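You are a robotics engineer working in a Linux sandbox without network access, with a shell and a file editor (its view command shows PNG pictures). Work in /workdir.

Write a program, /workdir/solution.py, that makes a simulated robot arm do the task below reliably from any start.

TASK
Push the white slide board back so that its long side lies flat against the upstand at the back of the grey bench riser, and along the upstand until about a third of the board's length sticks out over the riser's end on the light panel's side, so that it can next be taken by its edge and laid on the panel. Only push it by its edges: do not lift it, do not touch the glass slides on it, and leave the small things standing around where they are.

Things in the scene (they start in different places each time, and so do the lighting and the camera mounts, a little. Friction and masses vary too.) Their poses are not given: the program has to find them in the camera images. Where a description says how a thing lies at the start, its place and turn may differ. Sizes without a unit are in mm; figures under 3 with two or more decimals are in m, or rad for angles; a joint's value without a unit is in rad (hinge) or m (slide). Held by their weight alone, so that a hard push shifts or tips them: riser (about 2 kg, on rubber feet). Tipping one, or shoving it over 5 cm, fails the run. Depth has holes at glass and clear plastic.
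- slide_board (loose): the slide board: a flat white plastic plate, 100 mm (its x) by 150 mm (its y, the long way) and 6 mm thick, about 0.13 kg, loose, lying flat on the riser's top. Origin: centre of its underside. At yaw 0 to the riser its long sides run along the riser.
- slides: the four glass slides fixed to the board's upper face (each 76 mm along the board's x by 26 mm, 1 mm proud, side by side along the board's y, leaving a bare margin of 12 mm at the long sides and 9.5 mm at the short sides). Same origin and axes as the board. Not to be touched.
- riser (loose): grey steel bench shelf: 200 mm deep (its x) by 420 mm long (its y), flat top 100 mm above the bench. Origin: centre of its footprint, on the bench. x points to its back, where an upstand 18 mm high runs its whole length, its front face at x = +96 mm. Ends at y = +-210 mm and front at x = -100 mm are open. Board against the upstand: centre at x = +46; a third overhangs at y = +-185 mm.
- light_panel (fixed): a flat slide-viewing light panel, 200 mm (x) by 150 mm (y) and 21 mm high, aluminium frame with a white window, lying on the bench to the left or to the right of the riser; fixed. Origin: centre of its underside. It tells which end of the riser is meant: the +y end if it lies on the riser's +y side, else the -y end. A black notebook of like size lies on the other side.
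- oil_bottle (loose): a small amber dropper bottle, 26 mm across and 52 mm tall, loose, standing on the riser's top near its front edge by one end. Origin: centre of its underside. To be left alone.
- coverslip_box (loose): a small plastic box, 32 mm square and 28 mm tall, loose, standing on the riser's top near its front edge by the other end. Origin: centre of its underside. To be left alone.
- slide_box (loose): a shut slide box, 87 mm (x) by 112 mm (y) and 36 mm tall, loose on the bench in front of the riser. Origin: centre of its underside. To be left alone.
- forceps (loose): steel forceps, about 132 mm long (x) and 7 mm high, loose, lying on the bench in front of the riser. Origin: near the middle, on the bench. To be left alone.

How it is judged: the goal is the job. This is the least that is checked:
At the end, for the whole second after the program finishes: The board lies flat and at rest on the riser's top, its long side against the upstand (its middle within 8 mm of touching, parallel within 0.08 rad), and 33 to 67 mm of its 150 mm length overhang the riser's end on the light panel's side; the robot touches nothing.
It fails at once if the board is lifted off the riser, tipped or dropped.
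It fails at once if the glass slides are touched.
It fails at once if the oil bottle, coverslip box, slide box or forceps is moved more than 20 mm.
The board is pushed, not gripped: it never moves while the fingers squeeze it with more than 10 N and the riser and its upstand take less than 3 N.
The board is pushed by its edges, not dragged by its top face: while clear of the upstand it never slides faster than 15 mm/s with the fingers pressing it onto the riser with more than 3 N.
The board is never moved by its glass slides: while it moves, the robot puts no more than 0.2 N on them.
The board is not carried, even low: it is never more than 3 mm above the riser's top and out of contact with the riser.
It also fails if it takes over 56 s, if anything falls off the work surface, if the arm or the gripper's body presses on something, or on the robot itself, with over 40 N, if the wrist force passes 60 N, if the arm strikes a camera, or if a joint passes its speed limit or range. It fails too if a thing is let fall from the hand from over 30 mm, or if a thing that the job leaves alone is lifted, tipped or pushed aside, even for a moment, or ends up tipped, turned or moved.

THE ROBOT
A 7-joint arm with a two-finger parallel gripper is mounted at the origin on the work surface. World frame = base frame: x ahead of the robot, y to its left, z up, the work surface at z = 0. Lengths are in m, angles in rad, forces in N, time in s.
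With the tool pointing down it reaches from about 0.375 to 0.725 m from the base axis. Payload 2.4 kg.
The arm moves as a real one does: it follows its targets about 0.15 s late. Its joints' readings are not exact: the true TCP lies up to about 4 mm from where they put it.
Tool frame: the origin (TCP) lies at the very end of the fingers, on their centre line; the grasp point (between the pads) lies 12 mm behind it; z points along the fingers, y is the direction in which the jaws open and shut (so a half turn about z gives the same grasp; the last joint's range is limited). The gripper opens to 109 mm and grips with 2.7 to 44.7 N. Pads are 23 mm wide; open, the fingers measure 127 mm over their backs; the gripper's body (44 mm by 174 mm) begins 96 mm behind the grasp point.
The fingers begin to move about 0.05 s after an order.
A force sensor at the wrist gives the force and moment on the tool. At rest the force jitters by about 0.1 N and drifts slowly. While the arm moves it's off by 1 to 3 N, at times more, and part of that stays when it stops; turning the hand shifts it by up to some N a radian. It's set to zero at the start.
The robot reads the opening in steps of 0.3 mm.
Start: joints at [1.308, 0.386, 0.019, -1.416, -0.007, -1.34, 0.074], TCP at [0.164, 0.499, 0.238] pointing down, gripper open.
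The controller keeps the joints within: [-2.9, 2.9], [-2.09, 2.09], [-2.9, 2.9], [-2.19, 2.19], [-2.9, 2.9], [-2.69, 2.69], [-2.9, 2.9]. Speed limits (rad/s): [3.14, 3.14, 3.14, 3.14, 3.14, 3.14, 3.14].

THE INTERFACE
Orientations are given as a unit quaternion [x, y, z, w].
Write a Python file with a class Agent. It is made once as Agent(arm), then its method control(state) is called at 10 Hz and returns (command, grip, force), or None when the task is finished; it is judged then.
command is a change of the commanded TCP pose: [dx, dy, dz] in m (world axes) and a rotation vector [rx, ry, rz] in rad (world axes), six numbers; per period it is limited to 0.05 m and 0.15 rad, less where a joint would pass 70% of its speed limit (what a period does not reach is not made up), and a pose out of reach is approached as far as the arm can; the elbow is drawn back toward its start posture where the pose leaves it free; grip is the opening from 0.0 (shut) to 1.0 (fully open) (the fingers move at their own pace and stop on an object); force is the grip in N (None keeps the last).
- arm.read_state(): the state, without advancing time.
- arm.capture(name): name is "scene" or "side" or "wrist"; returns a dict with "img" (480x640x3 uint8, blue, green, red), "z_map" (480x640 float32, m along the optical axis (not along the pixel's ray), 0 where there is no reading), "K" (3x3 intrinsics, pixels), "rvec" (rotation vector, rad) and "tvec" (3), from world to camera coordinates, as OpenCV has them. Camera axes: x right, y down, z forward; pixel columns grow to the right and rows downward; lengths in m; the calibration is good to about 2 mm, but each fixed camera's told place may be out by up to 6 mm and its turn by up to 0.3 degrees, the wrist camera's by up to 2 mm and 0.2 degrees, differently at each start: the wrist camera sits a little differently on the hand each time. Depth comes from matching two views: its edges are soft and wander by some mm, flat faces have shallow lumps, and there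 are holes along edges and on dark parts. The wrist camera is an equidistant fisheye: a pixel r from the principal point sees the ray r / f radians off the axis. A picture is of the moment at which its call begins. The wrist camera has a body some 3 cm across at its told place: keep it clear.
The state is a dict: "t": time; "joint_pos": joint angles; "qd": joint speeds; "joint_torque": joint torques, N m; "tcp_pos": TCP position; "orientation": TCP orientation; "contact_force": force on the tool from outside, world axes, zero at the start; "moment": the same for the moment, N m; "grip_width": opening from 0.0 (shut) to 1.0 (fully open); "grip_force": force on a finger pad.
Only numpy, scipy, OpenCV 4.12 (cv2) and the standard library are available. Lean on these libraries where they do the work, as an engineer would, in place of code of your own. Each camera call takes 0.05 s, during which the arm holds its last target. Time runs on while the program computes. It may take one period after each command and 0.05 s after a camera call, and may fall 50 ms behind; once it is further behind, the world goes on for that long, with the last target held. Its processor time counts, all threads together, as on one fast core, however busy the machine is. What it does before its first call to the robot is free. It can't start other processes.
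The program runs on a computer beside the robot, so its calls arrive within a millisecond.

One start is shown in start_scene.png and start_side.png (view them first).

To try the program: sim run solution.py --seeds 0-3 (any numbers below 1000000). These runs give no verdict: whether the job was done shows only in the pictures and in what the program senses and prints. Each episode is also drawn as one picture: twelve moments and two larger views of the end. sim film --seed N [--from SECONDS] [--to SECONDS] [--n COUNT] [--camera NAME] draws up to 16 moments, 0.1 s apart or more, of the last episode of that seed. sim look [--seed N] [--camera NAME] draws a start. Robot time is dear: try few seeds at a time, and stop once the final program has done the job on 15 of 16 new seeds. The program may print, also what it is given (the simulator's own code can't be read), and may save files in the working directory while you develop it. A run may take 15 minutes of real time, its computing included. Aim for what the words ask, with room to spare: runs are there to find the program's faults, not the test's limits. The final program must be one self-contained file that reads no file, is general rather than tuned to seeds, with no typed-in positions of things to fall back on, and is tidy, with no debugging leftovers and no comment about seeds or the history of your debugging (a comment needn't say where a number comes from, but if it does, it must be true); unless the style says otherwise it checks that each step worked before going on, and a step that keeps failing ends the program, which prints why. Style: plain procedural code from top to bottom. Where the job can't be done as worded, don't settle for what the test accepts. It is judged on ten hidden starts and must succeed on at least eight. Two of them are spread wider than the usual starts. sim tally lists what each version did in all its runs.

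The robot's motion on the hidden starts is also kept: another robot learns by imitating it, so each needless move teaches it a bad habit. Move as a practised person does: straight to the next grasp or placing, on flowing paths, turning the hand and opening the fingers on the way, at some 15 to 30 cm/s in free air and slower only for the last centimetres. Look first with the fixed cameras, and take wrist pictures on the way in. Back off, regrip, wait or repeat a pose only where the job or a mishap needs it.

View /workdir/start_scene.png

View /workdir/start_side.png

```bash
cd /workdir; ls -la; sim --help; sim run --help; sim look --help; sim film --help; nproc; python3 -V
```

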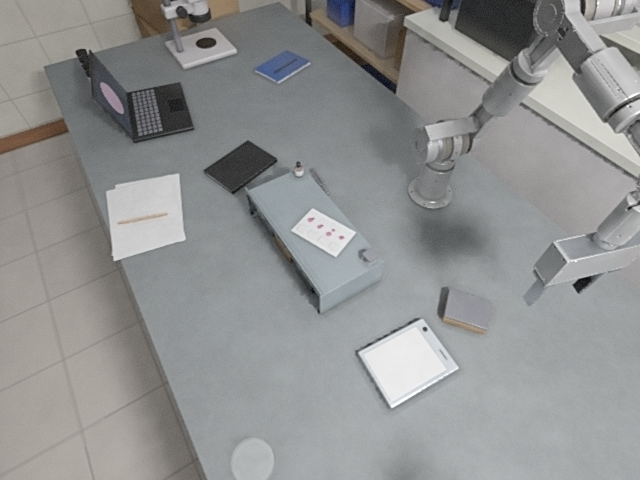

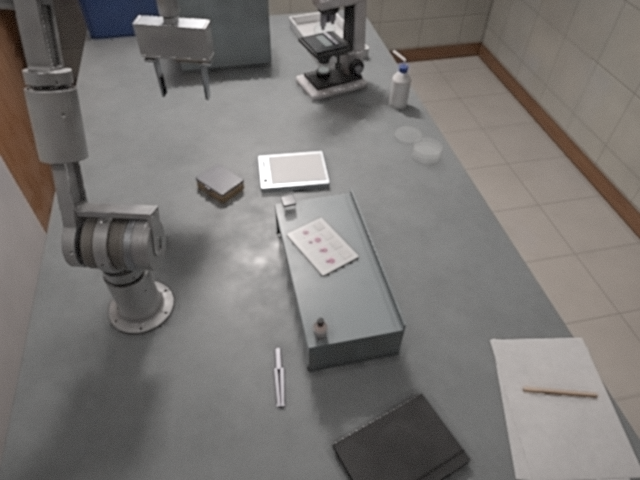

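```text
total 780
drwxr-xr-x  3 agent agent   4096 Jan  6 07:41 .
drwxr-xr-x 23 root  root    4096 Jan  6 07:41 ..
drwxr-xr-x  2 agent agent   4096 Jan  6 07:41 pics
-rw-r--r--  1 agent agent 406879 Jan  1  1970 start_scene.png
-rw-r--r--  1 agent agent 375532 Jan  1  1970 start_side.png
usage: sim [-h] {run,look,film,tally} ...

positional arguments:
  {run,look,film,tally}

options:
  -h, --help            show this help message and exit
usage: sim run [-h] [--seeds SEEDS] [--film] program

positional arguments:
  program

options:
  -h, --help     show this help message and exit
  --seeds SEEDS
  --film
usage: sim look [-h] [--seed SEED] [--camera CAMERA]

options:
  -h, --help       show this help message and exit
  --seed SEED
  --camera CAMERA
usage: sim film [-h] [--seed SEED] [--from START] [--to STOP] [--n N]
                [--camera CAMERA]

options:
  -h, --help       show this help message and exit
  --seed SEED
  --from START
  --to STOP
  --n N
  --camera CAMERA
4
Python 3.13.15
```

```bash
cd /workdir; mkdir -p data; cat > grab.py <<'E'
import numpy as np, pickle, os, time
class Agent:
    def __init__(s, arm):
        s.arm=arm
        d={n:arm.capture(n) for n in ("scene","side","wrist")}
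        d['state']=arm.read_state()
        n=len(os.listdir('data'))
        pickle.dump(d,open('data/g%d_%d.pkl'%(n,int(time.time()*1000)%100000),'wb'))
        print(n,d['state'])
        for k in ("scene","side","wrist"): print(k,d[k]['K'].tolist(),d[k]['rvec'],d[k]['tvec'])
    def control(s,state): return None
E
sim run grab.py --seeds 0-7; ls data pics; sim tally
```

```text
seed 0: ran (1.45 s)
  peaks (forces smoothed over 0.04 s; joint_speed as a share of its limit): {'wrist_N': 0.07, 'joint_speed': 0.0}
  printed:
    3 {'t': 0.15, 'joint_pos': array([ 1.30608897,  0.38827379,  0.02189838, -1.41927205, -0.00473552,
           -1.33777596,  0.07535536]), 'qd': array([ 0.00102695,  0.0007541 , -0.00097737,  0.00082445,  0.00227345,
            0.0010912 ,  0.00025715]), 'joint_torque': array([ -0.08941019, -19.38949062,  -1.13093953,   8.44258945,
            -0.38917933,  -0.02222578,  -0.03317405]), 'tcp_pos': array([0.1627796 , 0.49861355, 0.23591169]), 'orientation': array([ 8.10339908e-01,  5.85954372e-01, -2.57919852e-03, -2.34144267e-04]), 'contact_force': array([ 0.01783393,  0.0484095 , -0.05543778]), 'moment': array([ 0.00108813, -0.00701856, -0.0014695 ]), 'grip_force': 0.0, 'grip_width': 1.0002479338842976}
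    scene [[405.0416566839611, 0.0, 319.9599573554603], [0.0, 405.0416566839611, 233.26251489537538], [0.0, 0.0, 1.0]] [ 0.81748129  2.69652442 -0.88519192] [ 0.35673241 -0.14757521  1.33884265]
    side [[490.95283199832966, 0.0, 319.1831950904226], [0.0, 490.95283199832966, 247.31296484301686], [0.0, 0.0, 1.0]] [ 2.40622251 -0.31735551  0.10420526] [-0.42513299  0.14585651  1.14939574]
    wrist [[371.64829954431775, 0.0, 331.685172288359], [0.0, 371.64829954431775, 243.90533343591702], [0.0, 0.0, 1.0]] [-2.8208926   0.45258927  0.06966387] [0.00780575 0.46609622 0.56892315]
seed 1: ran (1.45 s)
  peaks (forces smoothed over 0.04 s; joint_speed as a share of its limit): {'wrist_N': 0.07, 'joint_speed': 0.0}
  printed:
    0 {'t': 0.15, 'joint_pos': array([ 1.30610056,  0.38826909,  0.0218884 , -1.41921938, -0.0047411 ,
           -1.33777695,  0.07534234]), 'qd': array([-8.57898877e-04,  2.57226490e-04, -1.16490829e-03, -1.52582030e-03,
           -5.64798090e-04, -1.97132799e-05,  5.59694985e-04]), 'joint_torque': array([-1.36138187e-01, -1.93883651e+01, -1.11270832e+00,  8.46324526e+00,
           -3.71769045e-01, -7.13731338e-03, -6.40020804e-03]), 'tcp_pos': array([0.16278546, 0.49863412, 0.23593284]), 'orientation': array([ 8.10335171e-01,  5.85961025e-01, -2.55467423e-03, -2.48746629e-04]), 'contact_force': array([ 0.03666289,  0.01669901, -0.01085536]), 'moment': array([-0.00115867, -0.00420423, -0.00451501]), 'grip_force': 0.0, 'grip_width': 1.0002479338842976}
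    scene [[405.0416566839611, 0.0, 319.9599573554603], [0.0, 405.0416566839611, 233.26251489537538], [0.0, 0.0, 1.0]] [ 0.77536118  2.74117807 -0.89730104] [ 0.39159332 -0.15564682  1.32775505]
    side [[490.95283199832966, 0.0, 319.1831950904226], [0.0, 490.95283199832966, 247.31296484301686], [0.0, 0.0, 1.0]] [ 2.40361526 -0.25603528  0.08972509] [-0.41529698  0.13767627  1.15594379]
    wrist [[371.64829954431775, 0.0, 331.685172288359], [0.0, 371.64829954431775, 243.90533343591702], [0.0, 0.0, 1.0]] [-2.8208926   0.45258927  0.06966387] [0.00780532 0.46609646 0.568922  ]
seed 2: ran (1.45 s)
  peaks (forces smoothed over 0.04 s; joint_speed as a share of its limit): {'wrist_N': 0.07, 'joint_speed': 0.0}
  printed:
    2 {'t': 0.15, 'joint_pos': array([ 1.30612225,  0.38828034,  0.02191522, -1.4192723 , -0.00477059,
           -1.33781845,  0.07535174]), 'qd': array([ 0.00139737, -0.00082204,  0.00124637, -0.00043117, -0.00024934,
            0.0021115 ,  0.00206884]), 'joint_torque': array([-9.19936760e-02, -1.94224575e+01, -1.13031130e+00,  8.43869023e+00,
           -3.27544605e-01, -2.80360600e-02,  1.94768101e-05]), 'tcp_pos': array([0.16276337, 0.49860595, 0.23590884]), 'orientation': array([ 8.10322101e-01,  5.85978964e-01, -2.58906380e-03, -2.07696624e-04]), 'contact_force': array([-0.06957175, -0.03804165, -0.04616325]), 'moment': array([ 0.00523884, -0.00434029, -0.0075745 ]), 'grip_force': 0.0, 'grip_width': 1.0002479338842976}
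    scene [[405.0416566839611, 0.0, 319.9599573554603], [0.0, 405.0416566839611, 233.26251489537538], [0.0, 0.0, 1.0]] [ 0.72807648  2.73260806 -0.89789533] [ 0.37305501 -0.13304509  1.32665663]
    side [[490.95283199832966, 0.0, 319.1831950904226], [0.0, 490.95283199832966, 247.31296484301686], [0.0, 0.0, 1.0]] [ 2.39553297 -0.25773687  0.12518047] [-0.42909073  0.15629454  1.1448592 ]
    wrist [[371.64829954431775, 0.0, 331.685172288359], [0.0, 371.64829954431775, 243.90533343591702], [0.0, 0.0, 1.0]] [-2.8208926   0.45258927  0.06966387] [0.00780427 0.46609825 0.56892134]
seed 3: ran (1.45 s)
  peaks (forces smoothed over 0.04 s; joint_speed as a share of its limit): {'wrist_N': 0.07, 'joint_speed': 0.0}
  printed:
    1 {'t': 0.15, 'joint_pos': array([ 1.30608213,  0.38828951,  0.02190877, -1.41925138, -0.00471329,
           -1.33777766,  0.07533762]), 'qd': array([ 0.0010238 ,  0.00073128,  0.00045172,  0.00010569,  0.00066679,
            0.00171913, -0.00100248]), 'joint_torque': array([ -0.05091259, -19.37357096,  -1.08040469,   8.44878449,
            -0.34235174,  -0.05082504,  -0.02432157]), 'tcp_pos': array([0.16277333, 0.4986242 , 0.23590948]), 'orientation': array([ 8.10335440e-01,  5.85960516e-01, -2.58626760e-03, -2.45121207e-04]), 'contact_force': array([-0.03301903, -0.05020008, -0.08184494]), 'moment': array([-0.00463164, -0.00951135,  0.00567873]), 'grip_force': 0.0, 'grip_width': 1.0002479338842976}
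    scene [[405.0416566839611, 0.0, 319.9599573554603], [0.0, 405.0416566839611, 233.26251489537538], [0.0, 0.0, 1.0]] [ 0.75233747  2.71760413 -0.93598133] [ 0.39051222 -0.11515399  1.33384791]
    side [[490.95283199832966, 0.0, 319.1831950904226], [0.0, 490.95283199832966, 247.31296484301686], [0.0, 0.0, 1.0]] [ 2.41048821 -0.23431208  0.10249853] [-0.42019905  0.13251726  1.14417433]
    wrist [[371.64829954431775, 0.0, 331.685172288359], [0.0, 371.64829954431775, 243.90533343591702], [0.0, 0.0, 1.0]] [-2.8208926   0.45258927  0.06966387] [0.00780528 0.46609681 0.56892252]
seed 4: ran (1.45 s)
  peaks (forces smoothed over 0.04 s; joint_speed as a share of its limit): {'wrist_N': 0.07, 'joint_speed': 0.0}
  printed:
    7 {'t': 0.15, 'joint_pos': array([ 1.30610957,  0.3882814 ,  0.02187897, -1.41925339, -0.00473327,
           -1.33779776,  0.07537794]), 'qd': array([-0.00096867,  0.00057082, -0.00053334, -0.00043871,  0.00028029,
           -0.00114861,  0.00076625]), 'joint_torque': array([-1.07237607e-01, -1.93586614e+01, -1.14786160e+00,  8.41122476e+00,
           -3.69126944e-01, -3.38848328e-02,  5.76503697e-03]), 'tcp_pos': array([0.16277739, 0.49861359, 0.23591475]), 'orientation': array([ 8.10345934e-01,  5.85946030e-01, -2.58174569e-03, -2.28677157e-04]), 'contact_force': array([ 0.15208774, -0.05799746,  0.09076198]), 'moment': array([-0.00608978, -0.0006356 , -0.00217791]), 'grip_force': 0.0, 'grip_width': 1.0002479338842976}
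    scene [[405.0416566839611, 0.0, 319.9599573554603], [0.0, 405.0416566839611, 233.26251489537538], [0.0, 0.0, 1.0]] [ 0.80806542  2.65833456 -0.93483039] [ 0.34501297 -0.11000755  1.35274917]
    side [[490.95283199832966, 0.0, 319.1831950904226], [0.0, 490.95283199832966, 247.31296484301686], [0.0, 0.0, 1.0]] [ 2.40434451 -0.35627207  0.11421634] [-0.4329001   0.15465798  1.1329809 ]
    wrist [[371.64829954431775, 0.0, 331.685172288359], [0.0, 371.64829954431775, 243.90533343591702], [0.0, 0.0, 1.0]] [-2.8208926   0.45258927  0.06966387] [0.00780551 0.46609598 0.56892178]
seed 5: ran (1.45 s)
  peaks (forces smoothed over 0.04 s; joint_speed as a share of its limit): {'wrist_N': 0.07, 'joint_speed': 0.0}
  printed:
    6 {'t': 0.15, 'joint_pos': array([ 1.30610127,  0.38826711,  0.02190541, -1.4192439 , -0.00475097,
           -1.33778226,  0.07536155]), 'qd': array([ 0.00146417,  0.00190428, -0.0014971 , -0.00054501,  0.00041556,
           -0.00045406, -0.00064566]), 'joint_torque': array([-6.95216795e-02, -1.93939246e+01, -1.14792270e+00,  8.43621052e+00,
           -3.74440253e-01, -1.72809468e-02,  3.28907572e-02]), 'tcp_pos': array([0.16277775, 0.49862527, 0.23592519]), 'orientation': array([ 8.10335235e-01,  5.85960899e-01, -2.56423245e-03, -2.38551601e-04]), 'contact_force': array([-0.04931698, -0.15581331,  0.04000176]), 'moment': array([ 0.00276079, -0.00560641,  0.00373211]), 'grip_force': 0.0, 'grip_width': 1.0002479338842976}
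    scene [[405.0416566839611, 0.0, 319.9599573554603], [0.0, 405.0416566839611, 233.26251489537538], [0.0, 0.0, 1.0]] [ 0.77297224  2.70300427 -0.93206355] [ 0.39236817 -0.12283499  1.34524949]
    side [[490.95283199832966, 0.0, 319.1831950904226], [0.0, 490.95283199832966, 247.31296484301686], [0.0, 0.0, 1.0]] [ 2.39977833 -0.26735557  0.08904294] [-0.40707902  0.1544426   1.16984813]
    wrist [[371.64829954431775, 0.0, 331.685172288359], [0.0, 371.64829954431775, 243.90533343591702], [0.0, 0.0, 1.0]] [-2.8208926   0.45258927  0.06966387] [0.00780452 0.46609813 0.56892207]
seed 6: ran (1.45 s)
  peaks (forces smoothed over 0.04 s; joint_speed as a share of its limit): {'wrist_N': 0.07, 'joint_speed': 0.0}
  printed:
    4 {'t': 0.15, 'joint_pos': array([ 1.30608126,  0.38825458,  0.02193167, -1.41925461, -0.00470219,
           -1.3377839 ,  0.0753526 ]), 'qd': array([-1.21095698e-03,  4.45331831e-04, -4.13791433e-05, -6.27000520e-04,
           -3.73715574e-04,  5.31093599e-03,  1.46358970e-03]), 'joint_torque': array([ -0.10732577, -19.3994685 ,  -1.0744619 ,   8.42931335,
            -0.37594725,  -0.03867098,   0.02549826]), 'tcp_pos': array([0.16275913, 0.49862587, 0.23592551]), 'orientation': array([ 8.10334603e-01,  5.85961682e-01, -2.58251961e-03, -2.60492906e-04]), 'contact_force': array([ 0.07170966, -0.04501837, -0.06972621]), 'moment': array([0.00588987, 0.00220247, 0.00540843]), 'grip_force': 0.0, 'grip_width': 1.0002479338842976}
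    scene [[405.0416566839611, 0.0, 319.9599573554603], [0.0, 405.0416566839611, 233.26251489537538], [0.0, 0.0, 1.0]] [ 0.79121603  2.69821429 -0.9035095 ] [ 0.35702975 -0.14188672  1.35610695]
    side [[490.95283199832966, 0.0, 319.1831950904226], [0.0, 490.95283199832966, 247.31296484301686], [0.0, 0.0, 1.0]] [ 2.40123085 -0.2921161   0.1144245 ] [-0.42377482  0.15575942  1.12257215]
    wrist [[371.64829954431775, 0.0, 331.685172288359], [0.0, 371.64829954431775, 243.90533343591702], [0.0, 0.0, 1.0]] [-2.8208926   0.45258927  0.06966387] [0.00780536 0.46609646 0.56892213]
seed 7: ran (1.45 s)
  peaks (forces smoothed over 0.04 s; joint_speed as a share of its limit): {'wrist_N': 0.07, 'joint_speed': 0.0}
  printed:
    5 {'t': 0.15, 'joint_pos': array([ 1.30608086,  0.3882422 ,  0.02187805, -1.41923242, -0.00472526,
           -1.33779267,  0.07536225]), 'qd': array([ 0.00137188,  0.00072389, -0.0008744 , -0.0007952 ,  0.00057073,
            0.00051629, -0.00047136]), 'joint_torque': array([-1.28978973e-01, -1.93847786e+01, -1.14167714e+00,  8.44809874e+00,
           -3.46417052e-01,  2.66746785e-04,  1.58393132e-02]), 'tcp_pos': array([0.16279205, 0.49861915, 0.23594227]), 'orientation': array([ 8.10350608e-01,  5.85939656e-01, -2.55894465e-03, -2.52298387e-04]), 'contact_force': array([-0.0044746 , -0.01217637, -0.15839379]), 'moment': array([ 0.00294939, -0.00808205,  0.00053272]), 'grip_force': 0.0, 'grip_width': 1.0002479338842976}
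    scene [[405.0416566839611, 0.0, 319.9599573554603], [0.0, 405.0416566839611, 233.26251489537538], [0.0, 0.0, 1.0]] [ 0.79706538  2.72201098 -0.90867976] [ 0.3748802  -0.14722552  1.30328874]
    side [[490.95283199832966, 0.0, 319.1831950904226], [0.0, 490.95283199832966, 247.31296484301686], [0.0, 0.0, 1.0]] [ 2.39680911 -0.31549045  0.09293757] [-0.40853053  0.14734553  1.15229882]
    wrist [[371.64829954431775, 0.0, 331.685172288359], [0.0, 371.64829954431775, 243.90533343591702], [0.0, 0.0, 1.0]] [-2.8208926   0.45258927  0.06966387] [0.00780526 0.46609593 0.56892074]
8 run
data:
g0_14036.pkl
g1_14053.pkl
g2_14059.pkl
g3_14113.pkl
g4_19090.pkl
g5_19109.pkl
g6_19144.pkl
g7_19161.pkl

pics:
version 1, grab.py: 8 runs, on seeds 0-7; peak wrist force 0 N, highest fall 0 mm, largest shift of a thing to be left alone 0 mm
The program as it stands hasn't run.
```

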